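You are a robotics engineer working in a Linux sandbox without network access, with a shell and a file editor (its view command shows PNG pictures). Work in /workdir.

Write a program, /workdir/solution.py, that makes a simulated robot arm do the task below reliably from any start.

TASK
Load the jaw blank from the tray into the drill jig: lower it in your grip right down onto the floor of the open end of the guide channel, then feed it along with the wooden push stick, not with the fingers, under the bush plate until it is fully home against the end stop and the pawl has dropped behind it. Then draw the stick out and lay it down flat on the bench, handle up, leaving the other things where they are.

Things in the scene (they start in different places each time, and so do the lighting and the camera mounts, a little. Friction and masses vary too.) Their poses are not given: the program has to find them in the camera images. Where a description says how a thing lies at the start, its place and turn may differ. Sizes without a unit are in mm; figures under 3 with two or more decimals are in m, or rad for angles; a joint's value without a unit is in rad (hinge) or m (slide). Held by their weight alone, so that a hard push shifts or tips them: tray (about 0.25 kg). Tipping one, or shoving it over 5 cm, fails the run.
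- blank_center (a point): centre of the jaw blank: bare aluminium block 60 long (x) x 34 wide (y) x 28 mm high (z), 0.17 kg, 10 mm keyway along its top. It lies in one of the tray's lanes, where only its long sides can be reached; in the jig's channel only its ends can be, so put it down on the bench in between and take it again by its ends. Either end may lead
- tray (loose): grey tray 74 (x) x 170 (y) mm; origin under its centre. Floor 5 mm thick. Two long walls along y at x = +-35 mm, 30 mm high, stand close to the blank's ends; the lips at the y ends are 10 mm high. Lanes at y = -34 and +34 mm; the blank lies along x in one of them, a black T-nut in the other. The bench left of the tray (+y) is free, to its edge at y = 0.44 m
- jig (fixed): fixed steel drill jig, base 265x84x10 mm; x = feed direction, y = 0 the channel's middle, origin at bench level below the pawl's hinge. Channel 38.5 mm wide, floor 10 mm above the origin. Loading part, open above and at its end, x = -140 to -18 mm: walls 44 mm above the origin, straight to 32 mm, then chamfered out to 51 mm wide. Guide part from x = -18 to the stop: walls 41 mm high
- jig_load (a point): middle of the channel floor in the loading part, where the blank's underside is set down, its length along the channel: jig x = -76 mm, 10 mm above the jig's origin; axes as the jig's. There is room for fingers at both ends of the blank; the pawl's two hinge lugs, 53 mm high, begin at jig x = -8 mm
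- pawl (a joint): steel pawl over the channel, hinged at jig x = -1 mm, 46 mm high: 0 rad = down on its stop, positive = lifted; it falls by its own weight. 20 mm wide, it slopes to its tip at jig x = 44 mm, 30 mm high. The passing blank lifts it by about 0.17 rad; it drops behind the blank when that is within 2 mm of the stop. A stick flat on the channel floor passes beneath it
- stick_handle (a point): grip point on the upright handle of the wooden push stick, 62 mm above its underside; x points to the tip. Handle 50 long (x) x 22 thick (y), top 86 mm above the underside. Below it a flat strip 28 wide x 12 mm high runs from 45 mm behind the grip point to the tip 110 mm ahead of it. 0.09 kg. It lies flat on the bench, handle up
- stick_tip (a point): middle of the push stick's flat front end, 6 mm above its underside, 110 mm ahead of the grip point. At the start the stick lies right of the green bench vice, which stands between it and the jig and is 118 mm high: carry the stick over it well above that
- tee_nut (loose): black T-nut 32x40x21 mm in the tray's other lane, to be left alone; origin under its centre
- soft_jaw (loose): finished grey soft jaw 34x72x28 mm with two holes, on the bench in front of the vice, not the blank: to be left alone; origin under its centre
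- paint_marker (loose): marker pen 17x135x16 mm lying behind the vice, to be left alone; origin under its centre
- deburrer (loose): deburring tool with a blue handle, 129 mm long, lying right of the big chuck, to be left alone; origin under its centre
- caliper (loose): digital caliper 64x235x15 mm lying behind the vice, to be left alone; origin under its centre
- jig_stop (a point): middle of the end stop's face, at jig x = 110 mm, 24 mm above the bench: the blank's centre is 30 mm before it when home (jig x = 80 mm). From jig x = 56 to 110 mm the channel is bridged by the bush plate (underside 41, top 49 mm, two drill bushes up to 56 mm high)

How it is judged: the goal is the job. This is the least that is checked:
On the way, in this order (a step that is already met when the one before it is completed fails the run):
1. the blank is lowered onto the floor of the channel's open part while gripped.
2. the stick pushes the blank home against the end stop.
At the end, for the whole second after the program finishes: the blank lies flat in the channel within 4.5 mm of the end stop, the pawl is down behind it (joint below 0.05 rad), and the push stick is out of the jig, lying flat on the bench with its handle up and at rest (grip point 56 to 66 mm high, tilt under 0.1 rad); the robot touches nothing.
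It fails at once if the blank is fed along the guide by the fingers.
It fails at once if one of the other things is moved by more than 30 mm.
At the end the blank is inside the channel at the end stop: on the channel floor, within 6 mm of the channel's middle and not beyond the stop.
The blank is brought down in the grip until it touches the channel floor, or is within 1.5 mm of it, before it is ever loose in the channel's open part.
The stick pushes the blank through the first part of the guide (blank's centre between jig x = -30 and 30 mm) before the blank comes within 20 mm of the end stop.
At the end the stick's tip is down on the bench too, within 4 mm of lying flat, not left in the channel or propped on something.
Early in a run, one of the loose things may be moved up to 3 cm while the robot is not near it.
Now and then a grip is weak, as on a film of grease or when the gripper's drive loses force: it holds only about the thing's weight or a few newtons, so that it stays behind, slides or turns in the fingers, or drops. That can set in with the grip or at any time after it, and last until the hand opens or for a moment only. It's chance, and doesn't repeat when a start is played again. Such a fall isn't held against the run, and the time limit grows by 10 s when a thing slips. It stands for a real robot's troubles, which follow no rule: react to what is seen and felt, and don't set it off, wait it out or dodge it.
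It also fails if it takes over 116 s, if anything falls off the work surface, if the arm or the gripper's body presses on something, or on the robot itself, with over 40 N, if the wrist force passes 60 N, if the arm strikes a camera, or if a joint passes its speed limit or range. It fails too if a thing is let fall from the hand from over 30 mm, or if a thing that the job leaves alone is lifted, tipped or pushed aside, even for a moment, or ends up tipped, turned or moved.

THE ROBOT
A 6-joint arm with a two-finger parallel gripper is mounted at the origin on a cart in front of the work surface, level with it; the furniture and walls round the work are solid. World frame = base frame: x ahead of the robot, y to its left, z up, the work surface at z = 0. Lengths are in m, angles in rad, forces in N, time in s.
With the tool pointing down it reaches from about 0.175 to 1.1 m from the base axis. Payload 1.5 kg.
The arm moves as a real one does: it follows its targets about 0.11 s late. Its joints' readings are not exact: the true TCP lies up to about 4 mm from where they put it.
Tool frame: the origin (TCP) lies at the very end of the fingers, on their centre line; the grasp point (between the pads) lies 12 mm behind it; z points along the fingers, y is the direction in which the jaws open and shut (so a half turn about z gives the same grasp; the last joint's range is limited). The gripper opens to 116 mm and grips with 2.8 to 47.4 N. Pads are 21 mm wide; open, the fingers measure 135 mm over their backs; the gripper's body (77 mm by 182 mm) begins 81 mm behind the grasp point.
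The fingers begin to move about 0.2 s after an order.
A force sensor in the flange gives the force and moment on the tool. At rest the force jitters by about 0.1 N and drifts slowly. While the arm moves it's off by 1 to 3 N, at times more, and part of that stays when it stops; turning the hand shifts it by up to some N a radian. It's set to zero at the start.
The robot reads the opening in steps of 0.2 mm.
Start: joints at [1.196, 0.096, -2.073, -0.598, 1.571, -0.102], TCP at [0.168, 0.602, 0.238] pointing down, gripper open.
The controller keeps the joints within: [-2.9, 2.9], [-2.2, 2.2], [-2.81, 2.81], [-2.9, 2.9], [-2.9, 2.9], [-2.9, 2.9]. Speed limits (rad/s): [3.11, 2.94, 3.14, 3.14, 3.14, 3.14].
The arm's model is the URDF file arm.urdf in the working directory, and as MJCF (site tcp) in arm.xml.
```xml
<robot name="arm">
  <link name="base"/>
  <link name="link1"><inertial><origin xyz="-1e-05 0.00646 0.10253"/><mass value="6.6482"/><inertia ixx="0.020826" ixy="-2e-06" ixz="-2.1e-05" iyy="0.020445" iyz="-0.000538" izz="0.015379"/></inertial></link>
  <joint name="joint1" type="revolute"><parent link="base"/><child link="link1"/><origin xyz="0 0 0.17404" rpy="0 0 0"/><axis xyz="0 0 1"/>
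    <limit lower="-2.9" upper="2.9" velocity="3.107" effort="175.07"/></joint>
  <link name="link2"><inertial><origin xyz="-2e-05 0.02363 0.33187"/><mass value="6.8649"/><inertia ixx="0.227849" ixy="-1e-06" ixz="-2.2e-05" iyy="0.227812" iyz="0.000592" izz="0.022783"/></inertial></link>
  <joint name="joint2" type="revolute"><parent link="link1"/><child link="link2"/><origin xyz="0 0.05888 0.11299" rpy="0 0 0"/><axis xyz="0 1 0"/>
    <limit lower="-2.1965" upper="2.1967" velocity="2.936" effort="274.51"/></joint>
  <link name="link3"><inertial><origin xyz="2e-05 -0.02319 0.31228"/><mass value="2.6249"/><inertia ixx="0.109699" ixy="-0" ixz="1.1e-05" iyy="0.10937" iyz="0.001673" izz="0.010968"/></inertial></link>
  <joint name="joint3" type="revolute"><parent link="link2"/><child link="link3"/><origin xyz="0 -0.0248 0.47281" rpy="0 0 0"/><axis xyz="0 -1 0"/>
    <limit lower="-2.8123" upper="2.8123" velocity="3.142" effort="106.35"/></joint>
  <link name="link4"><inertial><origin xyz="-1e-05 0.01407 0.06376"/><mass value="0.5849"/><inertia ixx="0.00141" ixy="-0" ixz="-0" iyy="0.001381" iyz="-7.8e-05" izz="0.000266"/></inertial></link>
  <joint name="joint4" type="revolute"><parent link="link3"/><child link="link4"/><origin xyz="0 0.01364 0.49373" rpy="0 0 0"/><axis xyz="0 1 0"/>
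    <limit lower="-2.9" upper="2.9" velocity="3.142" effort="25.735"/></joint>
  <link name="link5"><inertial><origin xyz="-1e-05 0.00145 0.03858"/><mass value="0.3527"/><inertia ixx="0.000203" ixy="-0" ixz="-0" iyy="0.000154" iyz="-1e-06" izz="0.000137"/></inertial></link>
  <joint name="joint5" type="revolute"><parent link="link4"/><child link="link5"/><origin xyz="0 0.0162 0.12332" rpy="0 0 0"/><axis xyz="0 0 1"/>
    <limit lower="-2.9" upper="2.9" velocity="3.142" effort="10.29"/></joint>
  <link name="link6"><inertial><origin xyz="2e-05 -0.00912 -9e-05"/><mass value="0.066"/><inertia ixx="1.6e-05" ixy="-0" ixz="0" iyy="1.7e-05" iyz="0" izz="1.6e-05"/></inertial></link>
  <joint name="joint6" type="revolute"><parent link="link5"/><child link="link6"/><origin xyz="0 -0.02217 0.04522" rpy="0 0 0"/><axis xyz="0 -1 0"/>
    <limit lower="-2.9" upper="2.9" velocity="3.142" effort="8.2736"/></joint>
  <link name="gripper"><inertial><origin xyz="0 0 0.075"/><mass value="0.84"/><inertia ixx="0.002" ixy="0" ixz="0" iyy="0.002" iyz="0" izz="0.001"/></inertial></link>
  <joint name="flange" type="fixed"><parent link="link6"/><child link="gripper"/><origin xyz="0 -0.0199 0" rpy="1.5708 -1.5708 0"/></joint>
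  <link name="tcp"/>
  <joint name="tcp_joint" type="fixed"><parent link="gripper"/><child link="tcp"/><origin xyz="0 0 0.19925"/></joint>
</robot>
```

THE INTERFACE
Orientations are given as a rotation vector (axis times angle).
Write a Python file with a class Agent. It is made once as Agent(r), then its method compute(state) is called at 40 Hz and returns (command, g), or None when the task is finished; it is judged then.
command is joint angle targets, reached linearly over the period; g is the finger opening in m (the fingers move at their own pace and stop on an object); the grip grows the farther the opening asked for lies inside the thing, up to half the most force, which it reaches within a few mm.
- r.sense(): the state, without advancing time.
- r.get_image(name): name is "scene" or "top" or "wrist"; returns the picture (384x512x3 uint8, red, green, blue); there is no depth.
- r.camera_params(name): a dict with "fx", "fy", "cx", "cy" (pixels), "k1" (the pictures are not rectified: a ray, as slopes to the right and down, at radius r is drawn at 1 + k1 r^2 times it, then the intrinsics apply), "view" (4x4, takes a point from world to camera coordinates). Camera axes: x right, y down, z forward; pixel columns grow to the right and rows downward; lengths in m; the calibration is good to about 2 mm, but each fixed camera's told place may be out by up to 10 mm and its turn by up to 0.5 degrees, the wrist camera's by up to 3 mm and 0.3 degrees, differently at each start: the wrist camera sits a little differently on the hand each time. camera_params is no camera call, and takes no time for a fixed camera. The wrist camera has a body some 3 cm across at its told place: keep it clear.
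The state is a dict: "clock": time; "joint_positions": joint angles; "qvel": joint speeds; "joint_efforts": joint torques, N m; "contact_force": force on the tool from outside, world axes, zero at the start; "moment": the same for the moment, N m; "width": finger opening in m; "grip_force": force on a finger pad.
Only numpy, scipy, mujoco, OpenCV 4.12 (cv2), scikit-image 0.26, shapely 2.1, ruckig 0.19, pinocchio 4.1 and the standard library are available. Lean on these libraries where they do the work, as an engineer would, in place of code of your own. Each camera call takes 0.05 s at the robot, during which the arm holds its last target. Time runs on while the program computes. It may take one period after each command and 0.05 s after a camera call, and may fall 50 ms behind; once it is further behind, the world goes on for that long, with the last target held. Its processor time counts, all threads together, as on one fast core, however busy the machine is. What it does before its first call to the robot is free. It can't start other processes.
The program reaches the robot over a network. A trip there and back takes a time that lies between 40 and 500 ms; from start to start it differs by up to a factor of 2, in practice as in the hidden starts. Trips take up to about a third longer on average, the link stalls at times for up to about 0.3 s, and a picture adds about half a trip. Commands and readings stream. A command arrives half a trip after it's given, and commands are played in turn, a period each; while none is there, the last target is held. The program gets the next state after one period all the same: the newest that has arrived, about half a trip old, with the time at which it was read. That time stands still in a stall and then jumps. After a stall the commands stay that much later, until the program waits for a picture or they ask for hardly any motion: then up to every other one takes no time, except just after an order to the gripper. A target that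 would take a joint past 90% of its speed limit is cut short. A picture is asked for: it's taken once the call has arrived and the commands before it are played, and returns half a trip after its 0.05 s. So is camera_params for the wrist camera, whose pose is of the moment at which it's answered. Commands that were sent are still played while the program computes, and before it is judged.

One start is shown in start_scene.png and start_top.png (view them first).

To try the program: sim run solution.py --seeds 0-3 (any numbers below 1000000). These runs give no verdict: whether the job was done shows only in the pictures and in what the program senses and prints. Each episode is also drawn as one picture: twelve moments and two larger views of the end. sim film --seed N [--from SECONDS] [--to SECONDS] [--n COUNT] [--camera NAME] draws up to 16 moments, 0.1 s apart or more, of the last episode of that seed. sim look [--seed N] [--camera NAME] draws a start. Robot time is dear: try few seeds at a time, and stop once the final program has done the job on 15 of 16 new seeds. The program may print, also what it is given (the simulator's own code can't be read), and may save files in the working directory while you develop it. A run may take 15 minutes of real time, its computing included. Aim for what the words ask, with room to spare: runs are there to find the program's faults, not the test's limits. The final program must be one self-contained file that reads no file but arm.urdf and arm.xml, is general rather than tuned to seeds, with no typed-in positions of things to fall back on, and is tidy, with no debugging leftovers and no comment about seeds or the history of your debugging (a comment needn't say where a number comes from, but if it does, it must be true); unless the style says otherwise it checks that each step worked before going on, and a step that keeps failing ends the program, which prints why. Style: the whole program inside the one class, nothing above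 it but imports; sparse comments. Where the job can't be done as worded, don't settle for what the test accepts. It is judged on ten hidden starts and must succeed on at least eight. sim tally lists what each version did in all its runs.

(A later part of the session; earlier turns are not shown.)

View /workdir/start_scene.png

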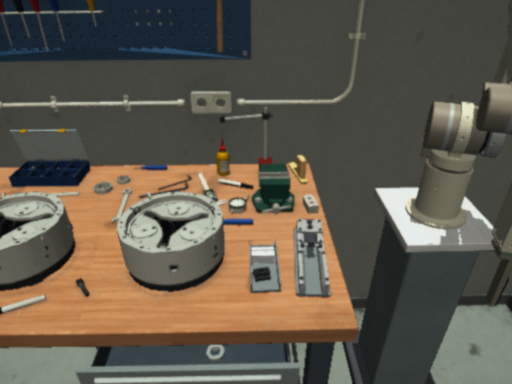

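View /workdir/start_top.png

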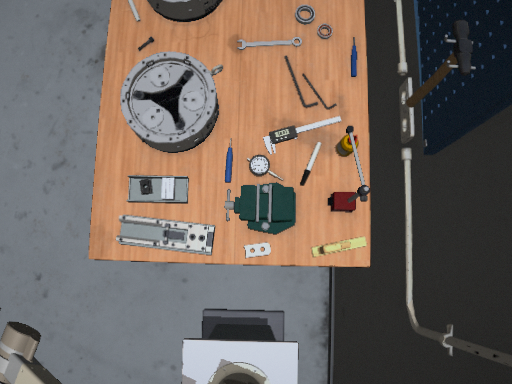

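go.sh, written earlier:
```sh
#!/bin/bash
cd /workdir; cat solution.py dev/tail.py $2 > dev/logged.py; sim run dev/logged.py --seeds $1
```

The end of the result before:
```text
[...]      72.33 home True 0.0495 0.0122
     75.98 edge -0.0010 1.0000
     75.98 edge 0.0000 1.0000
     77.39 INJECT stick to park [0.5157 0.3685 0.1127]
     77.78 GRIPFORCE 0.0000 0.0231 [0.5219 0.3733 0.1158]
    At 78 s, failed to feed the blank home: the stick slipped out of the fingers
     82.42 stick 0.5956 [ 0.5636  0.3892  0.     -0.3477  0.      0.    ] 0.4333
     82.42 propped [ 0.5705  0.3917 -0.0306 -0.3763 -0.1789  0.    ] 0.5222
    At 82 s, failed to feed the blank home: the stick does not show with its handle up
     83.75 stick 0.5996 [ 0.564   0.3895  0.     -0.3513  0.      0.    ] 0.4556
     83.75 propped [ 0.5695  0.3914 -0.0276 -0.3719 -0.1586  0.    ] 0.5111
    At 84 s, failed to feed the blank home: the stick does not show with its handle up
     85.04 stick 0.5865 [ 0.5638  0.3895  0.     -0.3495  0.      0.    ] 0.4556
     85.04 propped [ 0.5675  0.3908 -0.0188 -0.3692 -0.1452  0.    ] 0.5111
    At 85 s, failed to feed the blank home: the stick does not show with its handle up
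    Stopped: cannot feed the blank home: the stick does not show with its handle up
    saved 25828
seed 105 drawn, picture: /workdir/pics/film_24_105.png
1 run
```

```bash
cd /workdir; python dev/view.py 25828 pl 11 20
```

View /workdir/pics/film_24_105.png

View /tmp/b.png

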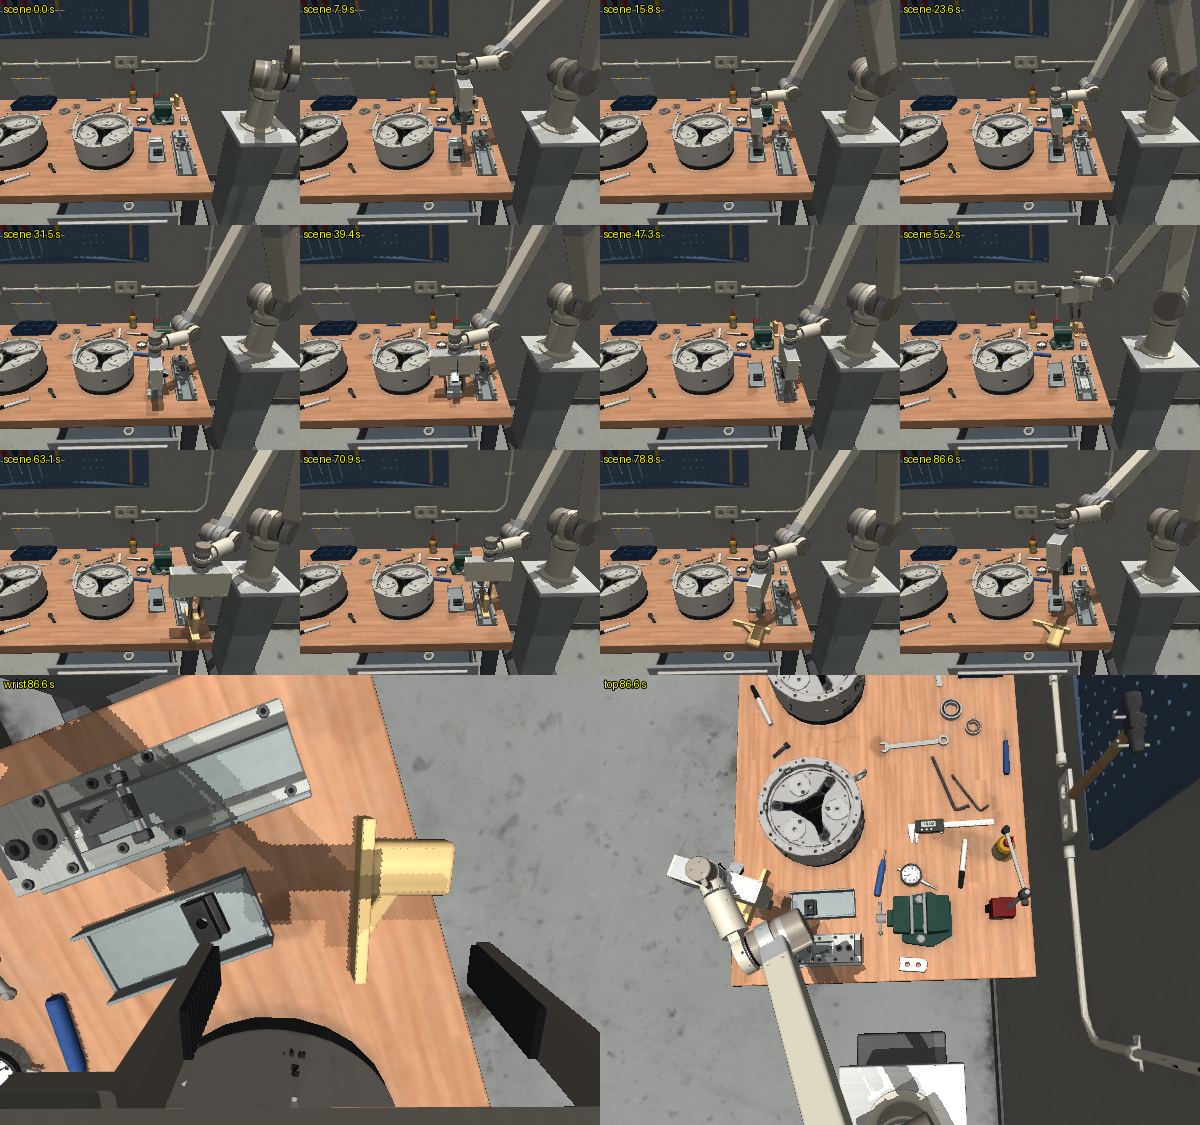

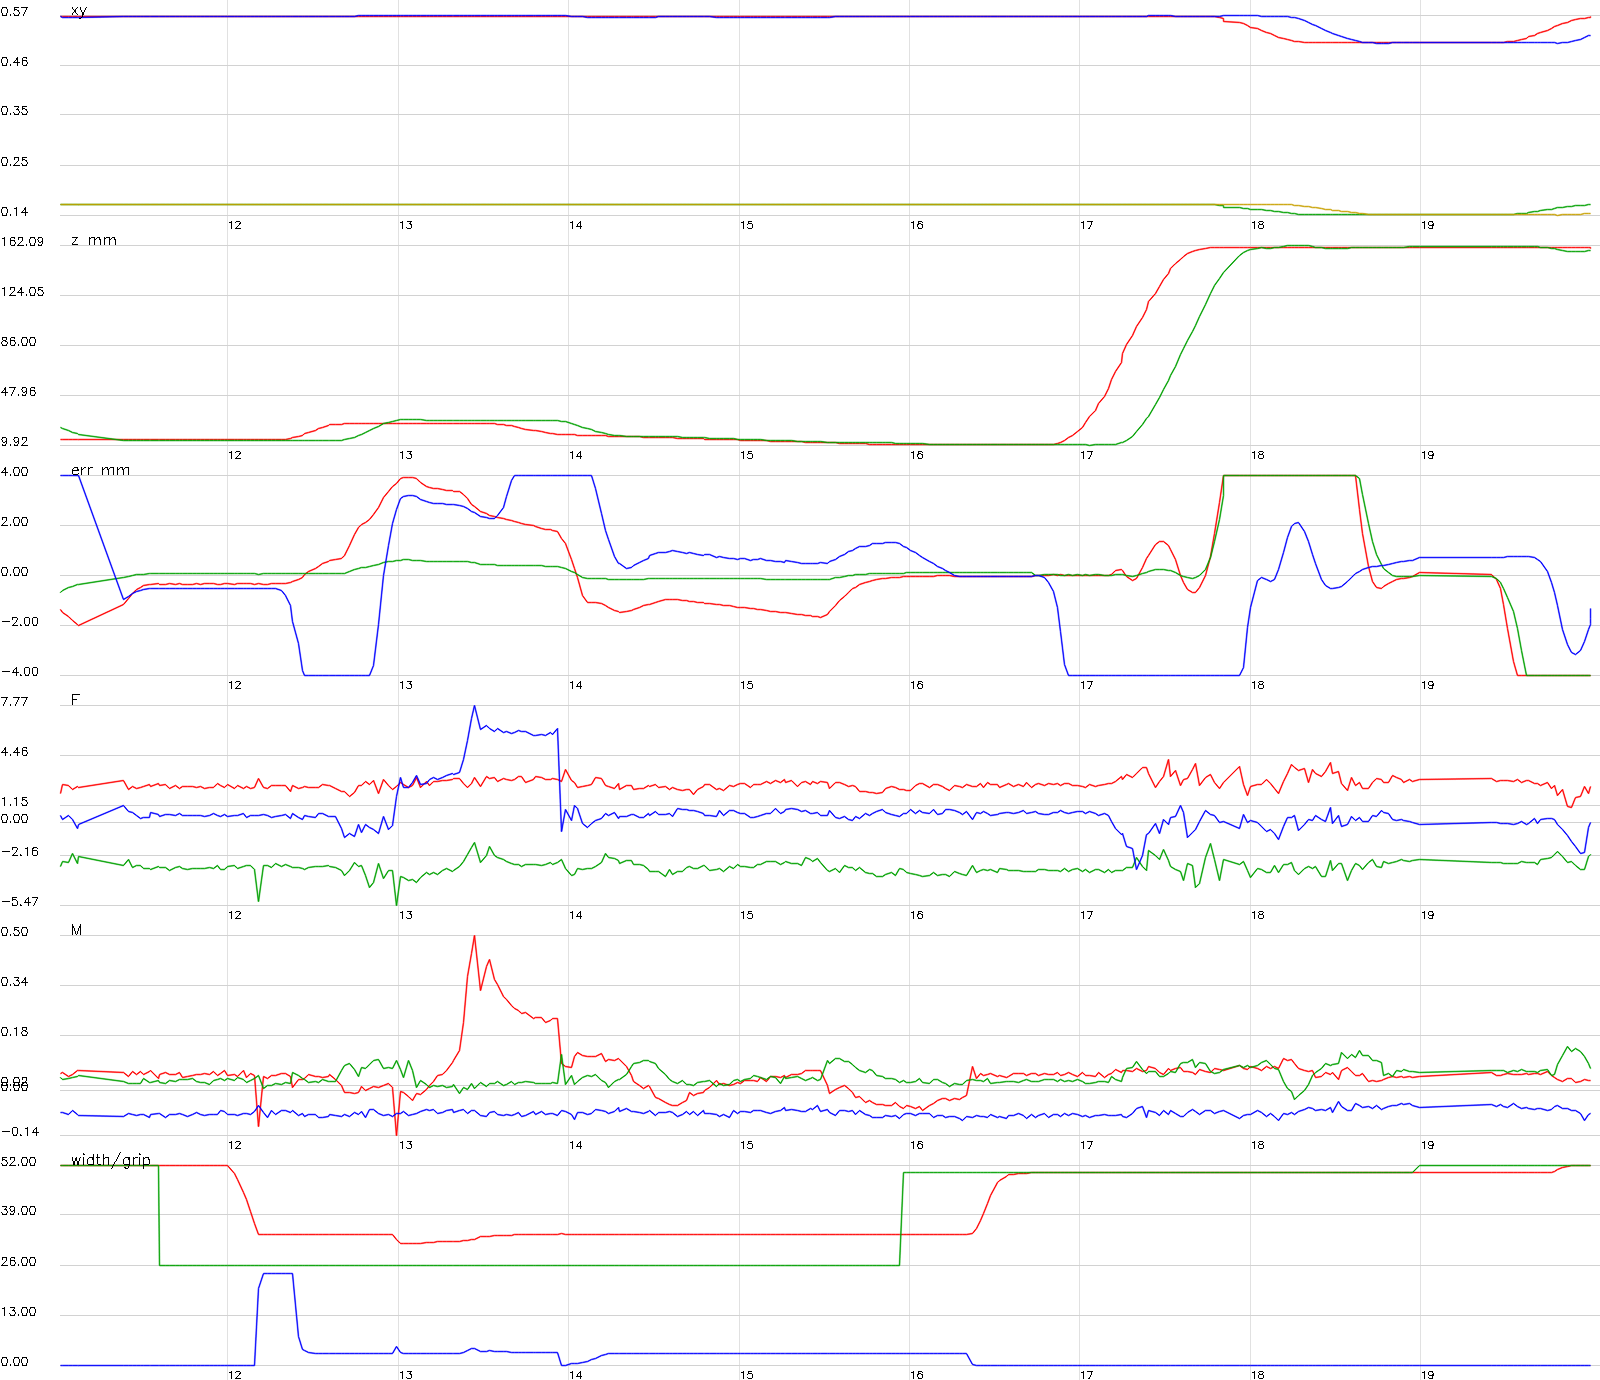

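```bash
cd /workdir; cat > dev/t_tray.py <<'E'
from off import *
import glob,os
for f in sorted(glob.glob('data/run_*.pkl'),key=os.path.getmtime)[-int(sys.argv[1]):]:
    D=pickle.load(open(f,'rb'));S=D['S'];a=A(R(D['lens'],D['L'][0][0]));a.note=lambda *x:0
    out=[]
    for k in range(4,len(S)):
        s=S[k]
        if s['pose'][1]<.1 or s['width']<.04: continue
        a.mount=s['mount'];sh=a.develop('wrist',s['im'],s['hand']);p,q=a.fit_outline(sh,-sh.wood,a.tray_bodies,s['tray'])
        if q>.7: out.append((k,(a.relative(s['tray'],p)[[0,1,3]]*1e3).round(1)))
    L=D['L'];i=[i for i,l in enumerate(L) if l[0]['grip_force']>10][0];M=np.array([l[0]['moment'] for l in L[i-25:i+80]]);M=M-M[:10].mean(0)
    print(f,out,'lift lateral N %.1f'%(np.abs(M[32:,1]).max()/.19))
E
python dev/t_tray.py 11
```

```text
data/run_39158.pkl [(10, array([-0.8,  0.5,  3.5]))] lift lateral N 0.3
data/run_26673.pkl [(4, array([0.6, 0.4, 2.8])), (11, array([-0.3,  1.4, 10.3]))] lift lateral N 0.4
data/run_35965.pkl [(10, array([ 0.3, -1. ,  1.1]))] lift lateral N 0.6
data/run_45893.pkl [(10, array([ 0.4, -0.1,  5.8]))] lift lateral N 0.4
data/run_60069.pkl [(10, array([ 1.2, -1.6,  3.3]))] lift lateral N 1.0
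data/run_3848.pkl [(10, array([-0.2,  0.8,  5. ]))] lift lateral N 0.4
data/run_18439.pkl [(13, array([-0.5,  0.1,  4.6]))] lift lateral N 1.1
data/run_44630.pkl [(5, array([ 0. , -1.1, -5.5])), (10, array([ 0.6, -1.8, -5.2])), (14, array([ 0.1, -1.2, -3.5])), (15, array([ 0.9, -1.5, -3.9]))] lift lateral N 1.0
data/run_12038.pkl [(9, array([-0. ,  1.5,  6.8])), (10, array([-1. ,  1.8,  6.9])), (12, array([ 0.3,  0.9, -3. ]))] lift lateral N 0.9
data/run_18925.pkl [(13, array([-1.4,  0.2, 12.5]))] lift lateral N 1.2
data/run_25828.pkl [(4, array([0.4, 0.3, 0.2])), (11, array([-0.2,  1.4, 11.6])), (12, array([-0.5,  1.6, 10.5])), (13, array([-0.4,  1.5, 10.8]))] lift lateral N 0.4
```

```bash
cd /workdir; grep -hE " (room|rest|spot) " /tmp/o1.txt | awk '{$1="";print}' | paste - - - - | cut -c1-170; PYTHONPATH=dev python - <<'E'
from ed import *
rep("""            "dial stand": (.040, [(shot.red, rim(-.027, .027, -.032, .032, .010, .015))])}
        found, bench = [], np.array([.55, 0, 0, 0, 0, 0])
""","""            "dial stand": (.040, [(shot.red, rim(-.027, .027, -.032, .032, .010, .015))]),
            "chuck": (.060, [(-shot.wood, np.stack([r * circle for r in (.130, .160)], axis=1))])}
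        found, bench = [], np.array([.6, 0, 0, 0, 0, 0])
""")
rep("        patterns = {","        circle = np.array([(np.cos(a), np.sin(a)) for a in np.arange(0, 2 * np.pi, .2)])\n        patterns = {")
rep("(.25, .45), .006","(.3, .45), .006")
rep("stick, self.stand = found","stick, self.stand, self.chuck = found")
rep("(self.tray, self.stick, self.stand):","(self.tray, self.stick, self.stand, self.chuck):")
rep("self.pose[3]), .07, .08, .18)","self.pose[3]), .08, .08, .20)")
rep("self.at(guess, -.08, -.06, .20 - guess[2], np.pi)","self.at(guess, -.105, -.065, .21 - guess[2], np.pi)")
rep("""        rows, cols = np.indices(bare.shape)
""","""        rows, cols = np.indices(bare.shape)
        xs, ys = near[0] + (cols - half) * step, near[1] + (rows - half) * step
        # The chuck is tall enough to meet the gripper's body.
        headroom = np.hypot(xs - self.chuck[0], ys - self.chuck[1]) - .21
""")
rep("""/ step], axis=0)
            merit = np.minimum(least, room) - .1 * step * np.hypot(rows - half, cols - half)
""","""/ step] + [headroom], axis=0)
            merit = np.minimum(least, room) - .1 * np.hypot(xs - near[0], ys - near[1])
""")
rep("(near[0] + (u - half) * step, near[1] + (v - half) * step, 0, yaw, 0, 0)","(xs[v, u], ys[v, u], 0, yaw, 0, 0)")
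rep("""                raise self.Fault("the stick does not lie flat on the bench")
        yield from self.check_home()
""","""                raise self.Fault("the stick does not lie flat on the bench")
""")
rep("""        print("Done: the blank is home, the pawl is down and the stick lies on the bench")
""","""        yield from self.check_home()
        print("Done: the blank is home and the stick lies on the bench")
""")
between("    def check_home(","    # ---- Handling",'''    def check_home(self):
        """Looks for the blank's rear edge and for the pawl, from a second side if need be."""
        for y, turn in ((-.070, 1.25 * np.pi), (.070, np.pi / 2)):
            yield from self.carry(self.camera_over(self.at(self.jig, self.HOME_REAR_X, y, .13, turn)), .15)
            shot = yield from self.look()
            self.refit_jig(shot)
            rear = self.at(self.jig, self.HOME_REAR_X, np.copysign(.013, y), self.JIG_FLOOR + self.BLANK[2])
            home = self.edge_contrast(shot, shot.light, rear, .002, .0015) > .35
            hinge = self.at(self.jig, -.001, 0, .046)
            pawl, share = self.fit_outline(shot, -shot.light, [self.PAWL], hinge, (4,), (6, 3))
            self.note("pawl", pawl[4], share)
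            if home and share > .3 and pawl[4] > -.08:
                return
        raise self.Fault("the pawl does not show to be down" if home else "the blank does not show at the end stop")

''')
rep("self.HOME_REAR_X - .004\n","self.HOME_REAR_X - .003\n")
rep("Done: the blank is home and the stick","Done: the blank is home, the pawl is down and the stick")
save()
E
cat > dev/t_free.py <<'E'
from off import *
ims,log=pickle.load(open('data/p1.pkl','rb'))
r=R({'top':ims[0]['par'],'wrist':ims[2]['par']},ims[2]['st2'])
a=A(r);N=[];a.note=lambda *x:N.append(x)
def nop(*x,**k):
    return;yield
a.settle=nop;T=[];C=[]
from scipy.spatial.transform import Rotation as Ro
for s in range(200):
    r.im=cv2.imread(f'data/top/{s}.png')[...,::-1];N.clear();list(a.survey());sc=[n[2] for n in N if n[0]=='chuck'][0]
    off=np.r_[np.array([.538,-.273])-a.stand[:2],0,0,0,0]
    a.jig+=off;a.tray+=off;a.chuck+=off;C.append(np.r_[a.chuck[:2],sc])
    # synthetic overview
    p=a.camera_over(a.at(a.aligned(a.tray,0),.08,.08,.20));H=np.eye(4);H[:3,3]=p[:3];H[:3,:3]=Ro.from_euler('z',p[3]).as_matrix()*(1,-1,-1)
    sh=a.develop('wrist',ims[2]['im'],H);w=np.zeros((384,512),np.float32)
    def fill(P,v): cv2.fillConvexPoly(w,cv2.convexHull(a.project(sh,P).astype(np.int32)),v)
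    fill(a.box(.36,1,-.1,.44,0,0),1);fill(a.place(a.jig,a.box(-.14,.125,-.04,.04,0,.044)),0)
    for b in a.tray_bodies: fill(a.place(a.tray,b),0)
    t=np.linspace(0,6.3,40);fill(np.array([(.81+.138*np.cos(x),.203+.138*np.sin(x),z) for x in t for z in (0,.13)]),0)
    for y in (-1,1): fill(a.box(-.0105,.0105,y*.058,y*.07,-.09,0)@H[:3,:3].T+H[:3,3],0)
    w[350:]=0;sh.wood=w;a.overview=sh;N.clear()
    try:
        b=a.free_spot(.015,[a.aligned(a.tray,0)[3]],.05,a.at(a.jig,-.076,.13));k=a.free_spot(.07,(0,-.15,-.3),.045,a.at(a.jig,-.076,.13))
        import shapely
        cl=a.footprint(b,a.box(-.091,.091,-.0385,.0385,0,0)).distance(shapely.Point(.81,.203))-.138
        T.append(np.r_[s,N[0][1],N[1][1],b[:2],k[:2],cl,np.arctan2(k[1],k[0]-.02)-.08-np.pi-k[3]])
    except a.Fault as e: print(s,e,N,a.jig,a.tray)
C=np.array(C);print('chuck',C.min(0),C.max(0),C.mean(0));T=np.array(T);print(T.min(0),T.max(0),sep='\n');print(T[np.argsort(T[:,2])[:5]])
E
python dev/t_free.py
```

```text
 room 0.0510	 rest [ 0.5511 0.3286 0. -0.0211 0. 0. ]	 room 0.0420	 spot [ 0.5751 0.3223 0. -0.3 0. 0. ]
 room 0.0503	 rest [0.5444 0.3579 0. 0.1216 0. 0. ]	 room 0.0390	 spot [ 0.5684 0.3757 0. -0.3 0. 0. ]
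 room 0.0510	 rest [0.4313 0.367 0. 0.1052 0. 0. ]	 room 0.0330	 spot [0.5454 0.4027 0. 0. 0. 0. ]
 room 0.0510	 rest [0.5524 0.3368 0. 0.0514 0. 0. ]	 room 0.0446	 spot [0.5944 0.3335 0. 0. 0. 0. ]
 room 0.0510	 rest [ 0.5647 0.3347 0. -0.0053 0. 0. ]	 room 0.0450	 spot [0.5855 0.3283 0. 0. 0. 0. ]
 room 0.0510	 rest [0.6136 0.3369 0. 0.0644 0. 0. ]	 room 0.0390	 spot [ 0.6045 0.3757 0. -0.3 0. 0. ]
 room 0.0510	 rest [0.5749 0.3315 0. 0.0207 0. 0. ]	 room 0.0446	 spot [ 0.5781 0.3733 0. -0.3 0. 0. ]
 room 0.0510	 rest [0.5473 0.2928 0. 0.0614 0. 0. ]	 room 0.0450	 spot [0.5741 0.2924 0. 0. 0. 0. ]
 room 0.0510	 rest [ 0.5489 0.3075 0. -0.0739 0. 0. ]	 room 0.0420	 spot [ 0.57 0.2983 0. -0.15 0. 0. ]
chuck [0.79   0.177  0.8849] [0.852  0.229  0.9051] [0.8074 0.2135 0.9038]
[ 0.      0.0395  0.0306  0.4488  0.2617  0.5277  0.2694 -0.0138 -2.7693]
[199.       0.0514   0.0467   0.6316   0.4013   0.6588   0.4081   0.165   -2.3126]
[[ 92.       0.0395   0.0306   0.6217   0.3691   0.5497   0.4081   0.0368  -2.5651]
 [ 28.       0.0503   0.0319   0.5867   0.3883   0.6047   0.3883   0.0649  -2.3354]
 [  7.       0.045    0.0342   0.605    0.3956   0.572    0.3896   0.06    -2.4569]
 [111.       0.0424   0.0357   0.5678   0.318    0.5798   0.324    0.0333  -2.6969]
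 [  5.       0.0474   0.0358   0.5557   0.2943   0.5677   0.2913   0.0388  -2.7328]]
```

```bash
cd /workdir; PYTHONPATH=dev python - <<'E'
from ed import *
rep("""        jig, self.tray, stick, self.stand, self.chuck = found
""","""        jig, self.tray, stick, self.stand, chuck = found
        drum = np.array([(x, y, z) for x, y in .136 * circle for z in (0, .13)])
        self.chuck, share = self.fit_outline(shot, -shot.wood, [drum], chuck, (0, 1))
        self.note("drum", self.chuck, share)
""")
save()
E
python dev/t_free.py; cat > dev/t_ch.py <<'E'
from off import *
import glob,os
def nop(*x,**k):
    return;yield
I=[]
for f in sorted(glob.glob('data/run_*.pkl'),key=os.path.getmtime)[-11:]:
    D=pickle.load(open(f,'rb'));S=D['S'];r=R(D['lens'],D['L'][0][0]);a=A(r);N=[];a.note=lambda *x:N.append(x);a.settle=nop;r.im=S[0]['im'];list(a.survey())
    off=(S[3]['jig']-a.jig)[:2];print(a.chuck[:2]+off,a.stand[:2]+off,[n[2] for n in N if n[0]=='drum'])
    s=S[3];a.mount=s['mount'];sh=a.develop('wrist',s['im'],s['hand']);t=np.linspace(0,6.3,40);c=a.chuck.copy();c[:2]+=off
    I.append(show(a,sh,s['im'],[(c,[np.array([(.136*np.cos(x),.136*np.sin(x),z) for x in t])]) for z in (0,.13)],1))
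sheet('/tmp/a.png',I[:6],3)
E
python dev/t_ch.py
```

View /tmp/a.png

```text
chuck [0.7763 0.1727 0.8849] [0.8465 0.2229 0.9051] [0.8007 0.2073 0.9038]
[ 0.      0.0395  0.0306  0.4488  0.2617  0.5277  0.2664 -0.0138 -2.7716]
[199.       0.0518   0.0467   0.6316   0.4013   0.6588   0.4081   0.165   -2.3126]
[[ 92.       0.0395   0.0306   0.6187   0.3811   0.5497   0.4081   0.0487  -2.5651]
 [ 28.       0.0503   0.0319   0.5867   0.3883   0.6047   0.3883   0.0649  -2.3354]
 [148.       0.0443   0.033    0.5504   0.314    0.5654   0.32     0.0482  -2.691 ]
 [  7.       0.045    0.0342   0.605    0.3956   0.572    0.3896   0.06    -2.4569]
 [  5.       0.0474   0.0358   0.5557   0.2943   0.5677   0.2883   0.0388  -2.7371]]
[0.8014 0.209 ] [ 0.5402 -0.2745] [np.float64(0.5555555555555556)]
[0.7969 0.2077] [ 0.5358 -0.2732] [np.float64(0.5)]
[0.7957 0.2085] [ 0.5419 -0.2764] [np.float64(0.4777777777777778)]
[0.7936 0.2073] [ 0.539  -0.2719] [np.float64(0.4111111111111111)]
[0.7943 0.2072] [ 0.5425 -0.2726] [np.float64(0.4444444444444444)]
[0.8081 0.2152] [ 0.5425 -0.2682] [np.float64(0.4111111111111111)]
[0.7991 0.2094] [ 0.5407 -0.2707] [np.float64(0.4777777777777778)]
[0.8082 0.2145] [ 0.5355 -0.267 ] [np.float64(0.4222222222222222)]
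[0.809  0.2157] [ 0.5391 -0.27  ] [np.float64(0.4888888888888889)]
[0.7973 0.2068] [ 0.5402 -0.2687] [np.float64(0.4)]
[0.7977 0.2047] [ 0.536  -0.2699] [np.float64(0.4222222222222222)]
```

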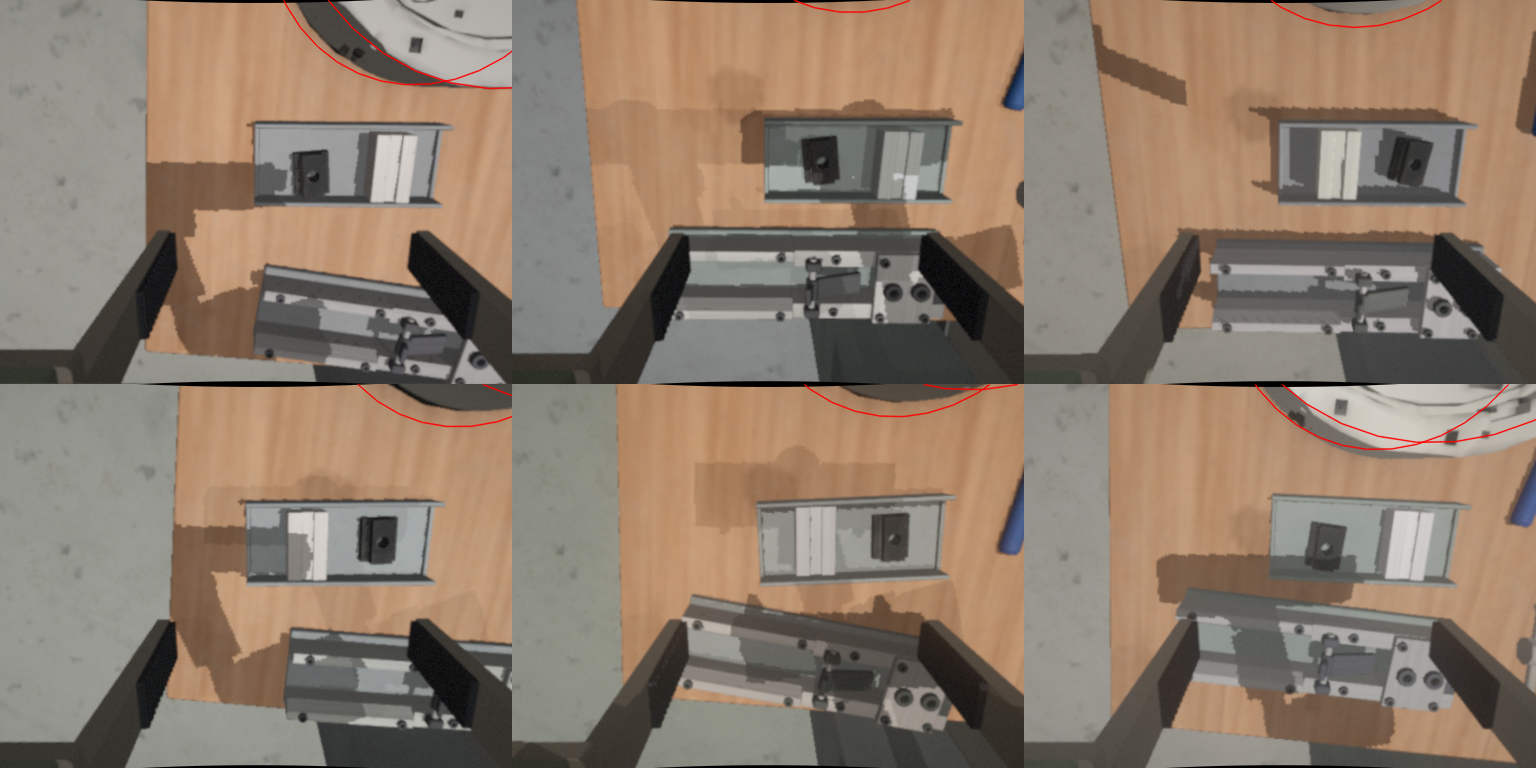

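```bash
cd /workdir; cat > dev/t_ch2.py <<'E'
from off import *
import glob,os
from scipy.optimize import minimize
from scipy.ndimage import map_coordinates
import shapely
def nop(*x,**k):
    return;yield
V=[]
for f in sorted(glob.glob('data/run_*.pkl'),key=os.path.getmtime)[-11:]:
    D=pickle.load(open(f,'rb'));S=D['S'];r=R(D['lens'],D['L'][0][0]);a=A(r);a.note=lambda *x:0;a.settle=nop;r.im=S[0]['im'];list(a.survey())
    V.append((a,a.develop('top',r.im,None),r.im,D))
t=np.arange(0,6.28,.2);c=np.c_[np.cos(t),np.sin(t)]
for rb,rt,h in [(.13,.14,.1),(.13,.135,.11),(.125,.14,.11),(.125,.135,.12),(.13,.13,.13),(.125,.13,.125),(.13,.135,.09),(.13,.14,.08),(.135,.135,.1),(.135,.14,.09)]:
    drum=np.vstack([np.c_[rb*c,0*t],np.c_[rt*c,0*t+h]])
    F=[a.fit_outline(s,-s.wood,[drum],a.chuck,(0,1)) for a,s,_,_ in V];print(rb,rt,h,np.mean([f[1] for f in F]).round(2),np.mean([f[0][:2]+(v[3]['S'][3]['jig']-v[0].jig)[:2] for f,v in zip(F,V)],0))
ims,log=pickle.load(open('data/p1.pkl','rb'))
im=cv2.resize(ims[1]['im'][150:300,90:260,::-1],None,fx=6,fy=6,interpolation=cv2.INTER_CUBIC)
a,s,raw,D=V[0];top=cv2.resize(raw[25:175,90:260,::-1],None,fx=6,fy=6,interpolation=cv2.INTER_CUBIC)
x,y=.80,.205
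for z,col in ((0,(0,0,255)),(.1,(0,255,0)),(.125,(255,0,0))):
    cv2.polylines(im,[((proj(ims[1]['par'],np.c_[x+.135*c[:,0],y+.135*c[:,1],0*t+z])+(4.,-2.)-(90,150)+.5)*6).astype(np.int32)],True,col)
cv2.imwrite('/tmp/a.png',np.hstack([im,top]))
E
python dev/t_ch2.py
```

View /tmp/a.png

```text
0.13 0.14 0.1 0.8 [0.8031 0.2138]
0.13 0.135 0.11 0.99 [0.8036 0.214 ]
0.125 0.14 0.11 0.75 [0.7981 0.2113]
0.125 0.135 0.12 0.96 [0.7985 0.2115]
0.13 0.13 0.13 0.98 [0.8008 0.2127]
0.125 0.13 0.125 0.84 [0.7996 0.2136]
0.13 0.135 0.09 0.63 [0.8112 0.2179]
0.13 0.14 0.08 0.63 [0.8129 0.2189]
0.135 0.135 0.1 0.98 [0.8089 0.2167]
0.135 0.14 0.09 0.87 [0.8085 0.2165]
```

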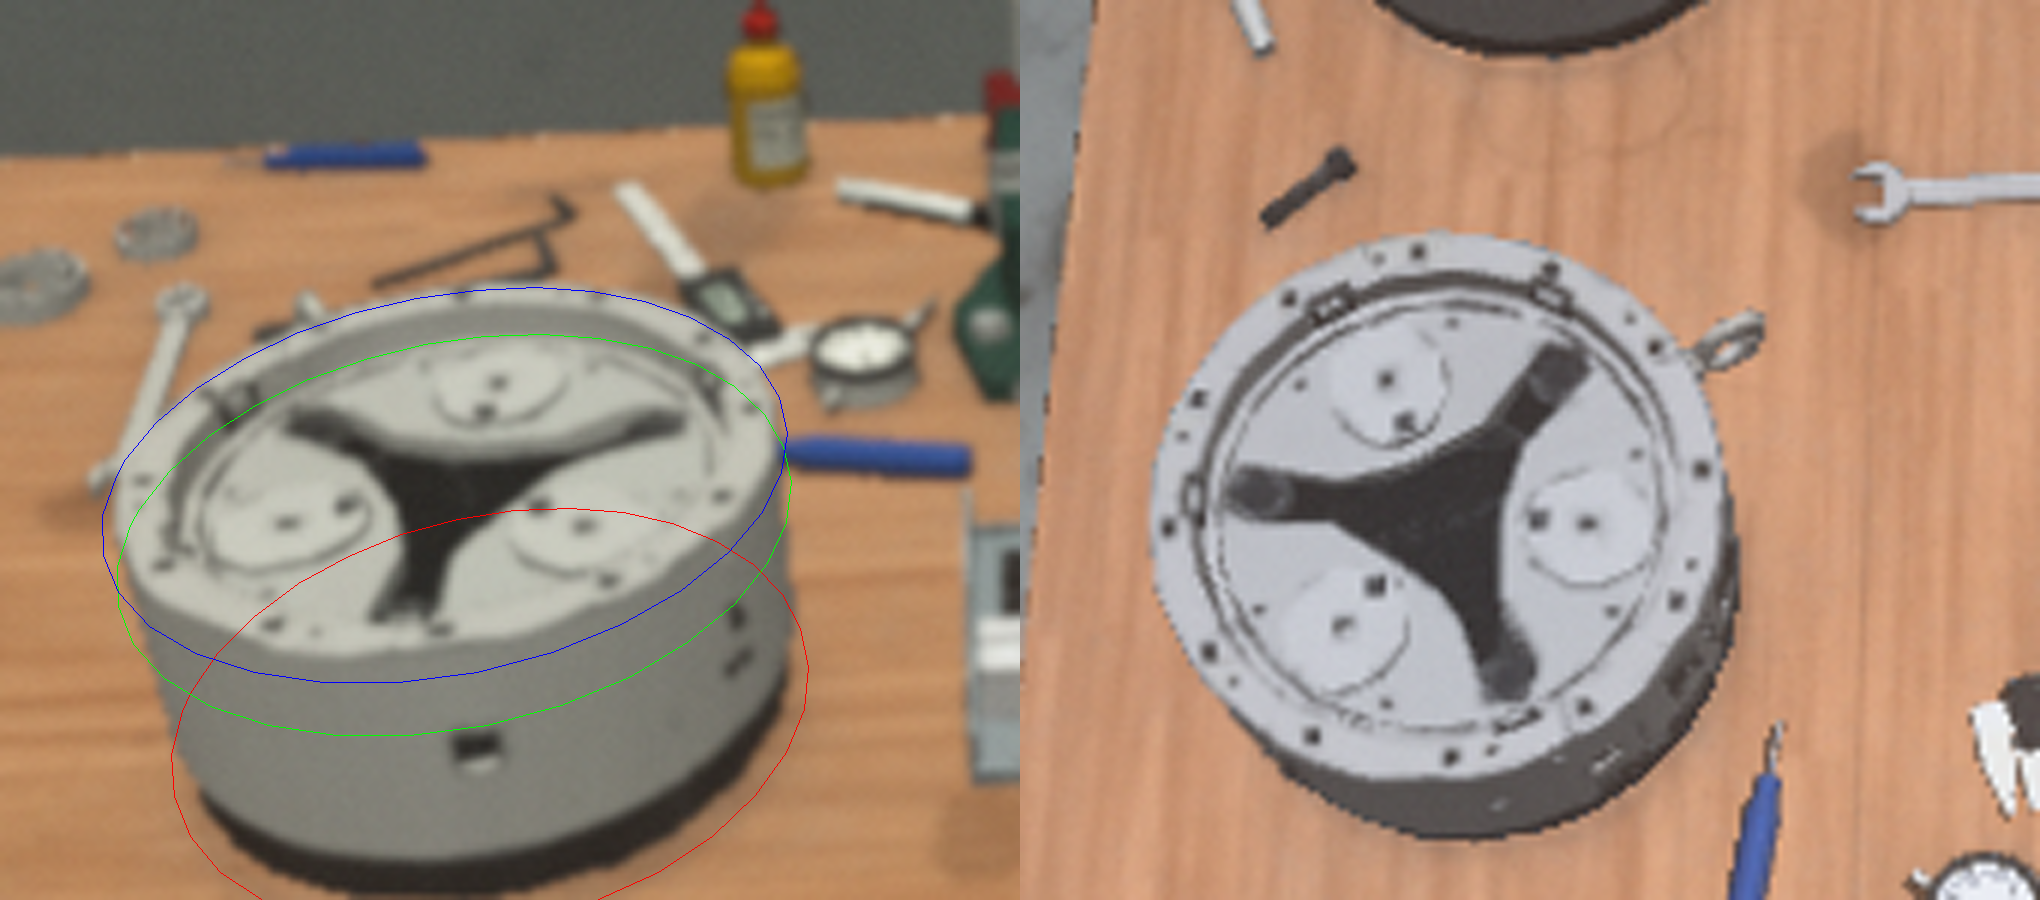

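```bash
cd /workdir; PYTHONPATH=dev python - <<'E'
from ed import *
rep("for x, y in .136 * circle for z in (0, .13)]","for x, y in self.CHUCK_RADIUS * circle for z in (0, .125)]")
rep("for r in (.130, .160)]","for r in (.125, .155)]")
rep("    TRAY_FLOOR = .005\n","    CHUCK_RADIUS = .131\n    TRAY_FLOOR = .005\n")
rep("""        grip = self.aligned(grip, self.jig[3] + np.pi / 2)
""","""        grip = self.aligned(grip, self.jig[3] + np.pi / 2)
        grips = [grip + (0, 0, .01 * abs(lean), 0, lean, 0) for lean in ((0,) if by_ends else (0, -.2, -.4))]
        grip = grips[self.first_with_room(grips)]
""")
rep("""        self.note("rest", spot)
""","""        self.note("rest", spot)
        spot[4] = self.pose[4]
""")
between("        # The dial stand's post","        on_bench =",'''        grips = [np.r_[self.place(self.stick, (x, 0, z)), self.stick[3] + np.pi, lean - self.stick[4], 0]
                 for x, z, lean in self.STICK_GRIPS]
        choice = self.first_with_room(grips)
        grip, (self.grip_x, height, self.lean) = grips[choice], self.STICK_GRIPS[choice]
''')
rep("    def grasp(self,",'''    def first_with_room(self, grips):
        """The first hand pose whose body is well clear of the chuck and of the dial stand's post and arms."""
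        tall = shapely.union(shapely.Point(self.chuck[:2]).buffer(self.CHUCK_RADIUS + .004),
                             shapely.LineString(self.stand[:2] + ((-.020, 0), (0, 0), (.150, .025))).buffer(.004))
        body = self.box(-.0385, .0385, -.091, .091, .093, .2)
        room = [self.footprint(grip, body).distance(tall) for grip in grips]
        self.note("lean", np.array(room))
        if max(room) < .003:
            raise self.Fault("there is no room for the gripper's body")
        return np.argmax(np.minimum(room, .014))

    def grasp(self,''')
rep("""        # The chuck is tall enough to meet the gripper's body.
        headroom = np.hypot(xs - self.chuck[0], ys - self.chuck[1]) - .21
""","""        # The gripper's body reaches some 80 mm farther than the fingers and would meet the chuck.
        headroom = np.hypot(xs - self.chuck[0], ys - self.chuck[1]) - self.CHUCK_RADIUS - .080
""")
save()
E
sed -i 's/.81+.138/.801+.131/; s/.203+.138/.213+.131/; s/Point(.81,.203))-.138/Point(.801,.213))-.131/' dev/t_free.py; python dev/t_free.py; python dev/t_ch.py
cat >> dev/inj_base.py <<'E'
class Agent(Agent):
    def pick_blank(s,by_ends):
        real=s.chuck.copy()
        if globals().get('NEAR') and not by_ends: s.chuck[:2]=s.blank[:2]+(.16,0)
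        try: yield from super().pick_blank(by_ends)
        finally: s.chuck=real
E
(cat dev/inj_base.py; echo "PLAN=[];NEAR=1") > dev/inj.py; dev/go.sh 104 dev/inj.py | cut -c1-170
```

```text
chuck [0.7753 0.1666 0.7333] [0.8437 0.2267 0.9051] [0.7973 0.2083 0.8695]
[ 0.      0.0395  0.03    0.4234  0.2617  0.5277  0.2694 -0.0101 -2.765 ]
[199.       0.0511   0.0467   0.6316   0.4013   0.6588   0.4081   0.1798  -2.3126]
[[111.       0.0402   0.03     0.5618   0.318    0.5708   0.315    0.0343  -2.402 ]
 [ 92.       0.0395   0.0306   0.6187   0.3811   0.5497   0.4081   0.0425  -2.5651]
 [ 28.       0.0503   0.0319   0.5867   0.3883   0.6047   0.3883   0.0585  -2.3354]
 [148.       0.0446   0.0329   0.5534   0.314    0.5624   0.305    0.0408  -2.4094]
 [  7.       0.045    0.0342   0.605    0.3956   0.572    0.3896   0.0536  -2.4569]]
[0.8062 0.2143] [ 0.5402 -0.2745] [np.float64(0.9777777777777777)]
[0.8033 0.2128] [ 0.5358 -0.2732] [np.float64(0.9888888888888889)]
[0.8024 0.2129] [ 0.5419 -0.2764] [np.float64(0.9777777777777777)]
[0.8003 0.2133] [ 0.539  -0.2719] [np.float64(0.9777777777777777)]
[0.8013 0.2135] [ 0.5425 -0.2726] [np.float64(0.9888888888888889)]
[0.8    0.2136] [ 0.5425 -0.2682] [np.float64(0.9888888888888889)]
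[0.8039 0.2151] [ 0.5407 -0.2707] [np.float64(0.9888888888888889)]
[0.8006 0.2128] [ 0.5355 -0.267 ] [np.float64(0.9777777777777777)]
[0.8008 0.2133] [ 0.5391 -0.27  ] [np.float64(0.9888888888888889)]
[0.802  0.2144] [ 0.5402 -0.2687] [np.float64(0.9888888888888889)]
[0.8027 0.2116] [ 0.536  -0.2699] [np.float64(0.9777777777777777)]
seed 104: ran (82.48 s, 0.4 s of it while the program computed)
  peaks (forces smoothed over 0.04 s; joint_speed as a share of its limit): {'wrist_N': 12.75, 'joint_speed': 0.61}
  printed:
      0.72 jig [0.468  0.228  0.     1.5784 0.     0.    ] 0.9048
      0.72 tray [ 0.58    0.202   0.     -3.0416  0.      0.    ] 0.9013
      0.72 stick [ 0.41   -0.252   0.     -1.5216  0.      0.    ] 0.8967
      0.72 dial stand [ 0.532  -0.266   0.      0.1284  0.      0.    ] 0.8750
      0.72 chuck [ 0.798   0.22    0.     -0.3516  0.      0.    ] 0.8474
      0.72 drum [ 0.7895  0.2158  0.     -0.3516  0.      0.    ] 0.9889
      0.72 way None 0.5883
      6.67 calibrate [ 0.4303 -0.1664  7.0423  0.5172  0.4129 -1.6006  0.7497 -1.4484 -0.5129] 0.0903 (12 12)
      9.17 tray [ 0.5934  0.2013  0.     -3.0767  0.      0.    ] 1.0000
      9.17 blank [ 0.596   0.1661  0.005  -3.091   0.      0.    ] 0.9953 1.0000
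      9.17 lean [0.     0.0057 0.0257]
     13.95 grip 0.0338 23.6992
     14.81 room 0.0510
     14.81 rest [0.5896 0.3698 0.     0.0648 0.     0.    ]
     20.30 contact [-0.9711  0.3216  3.7064] 0.0023
     24.27 refit [-0.347  -0.2924] 0.2964 5
     24.27 blank [0.5909 0.3707 0.     0.067  0.     0.    ] 1.0000 1.0000
     24.27 lean [0.0352]
     29.59 grip 0.0598 23.7015
     37.38 contact [-0.8656 -0.3148  3.6151] 0.0018
     37.38 floor 0.0107 -0.8607
     40.63 refit [0.4735 0.2034] 0.4492 9
     40.63 blank [ 0.4848  0.2976  0.01   -1.5835  0.      0.    ] 0.9980 1.0000
     40.63 in jig -0.0769 0.0012 0.0100 -6.2805
     44.50 stick 0.8073 [ 0.3945 -0.2358  0.      4.7649  0.      0.    ] 1.0000
     44.50 lean [0.031  0.0312 0.0353 0.0407 0.0513 0.0636 0.0741]
     49.36 grip 0.0220 23.6713
     50.79 edge 0.0000 0.8962
     55.91 edge -0.0020 1.0000
     55.91 edge -0.0005 1.0000
     64.46 contact [-0.3772  6.2249  0.6159] 0.0026
     64.46 home True 0.0500 0.0122
     68.28 edge -0.0015 0.9699
     68.28 edge -0.0015 0.9997
     68.28 room 0.0406
     68.28 spot [ 0.6075  0.3757  0.     -0.3     0.      0.    ]
     74.08 contact [-1.1988 -0.8496  4.3832] 0.0019
     78.28 stick 0.7348 [ 0.5754  0.3851  0.     -0.3005  0.      0.    ] 0.9556
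     80.95 refit [-0.229   0.2967] 1.0163 10
     80.95 edge -0.0009 1.2454
     80.95 pawl -0.0042 0.8444
    Done: the blank is home, the pawl is down and the stick lies on the bench
    saved 3848
seed 104 drawn, picture: /workdir/pics/film_25_104.png
1 run
```

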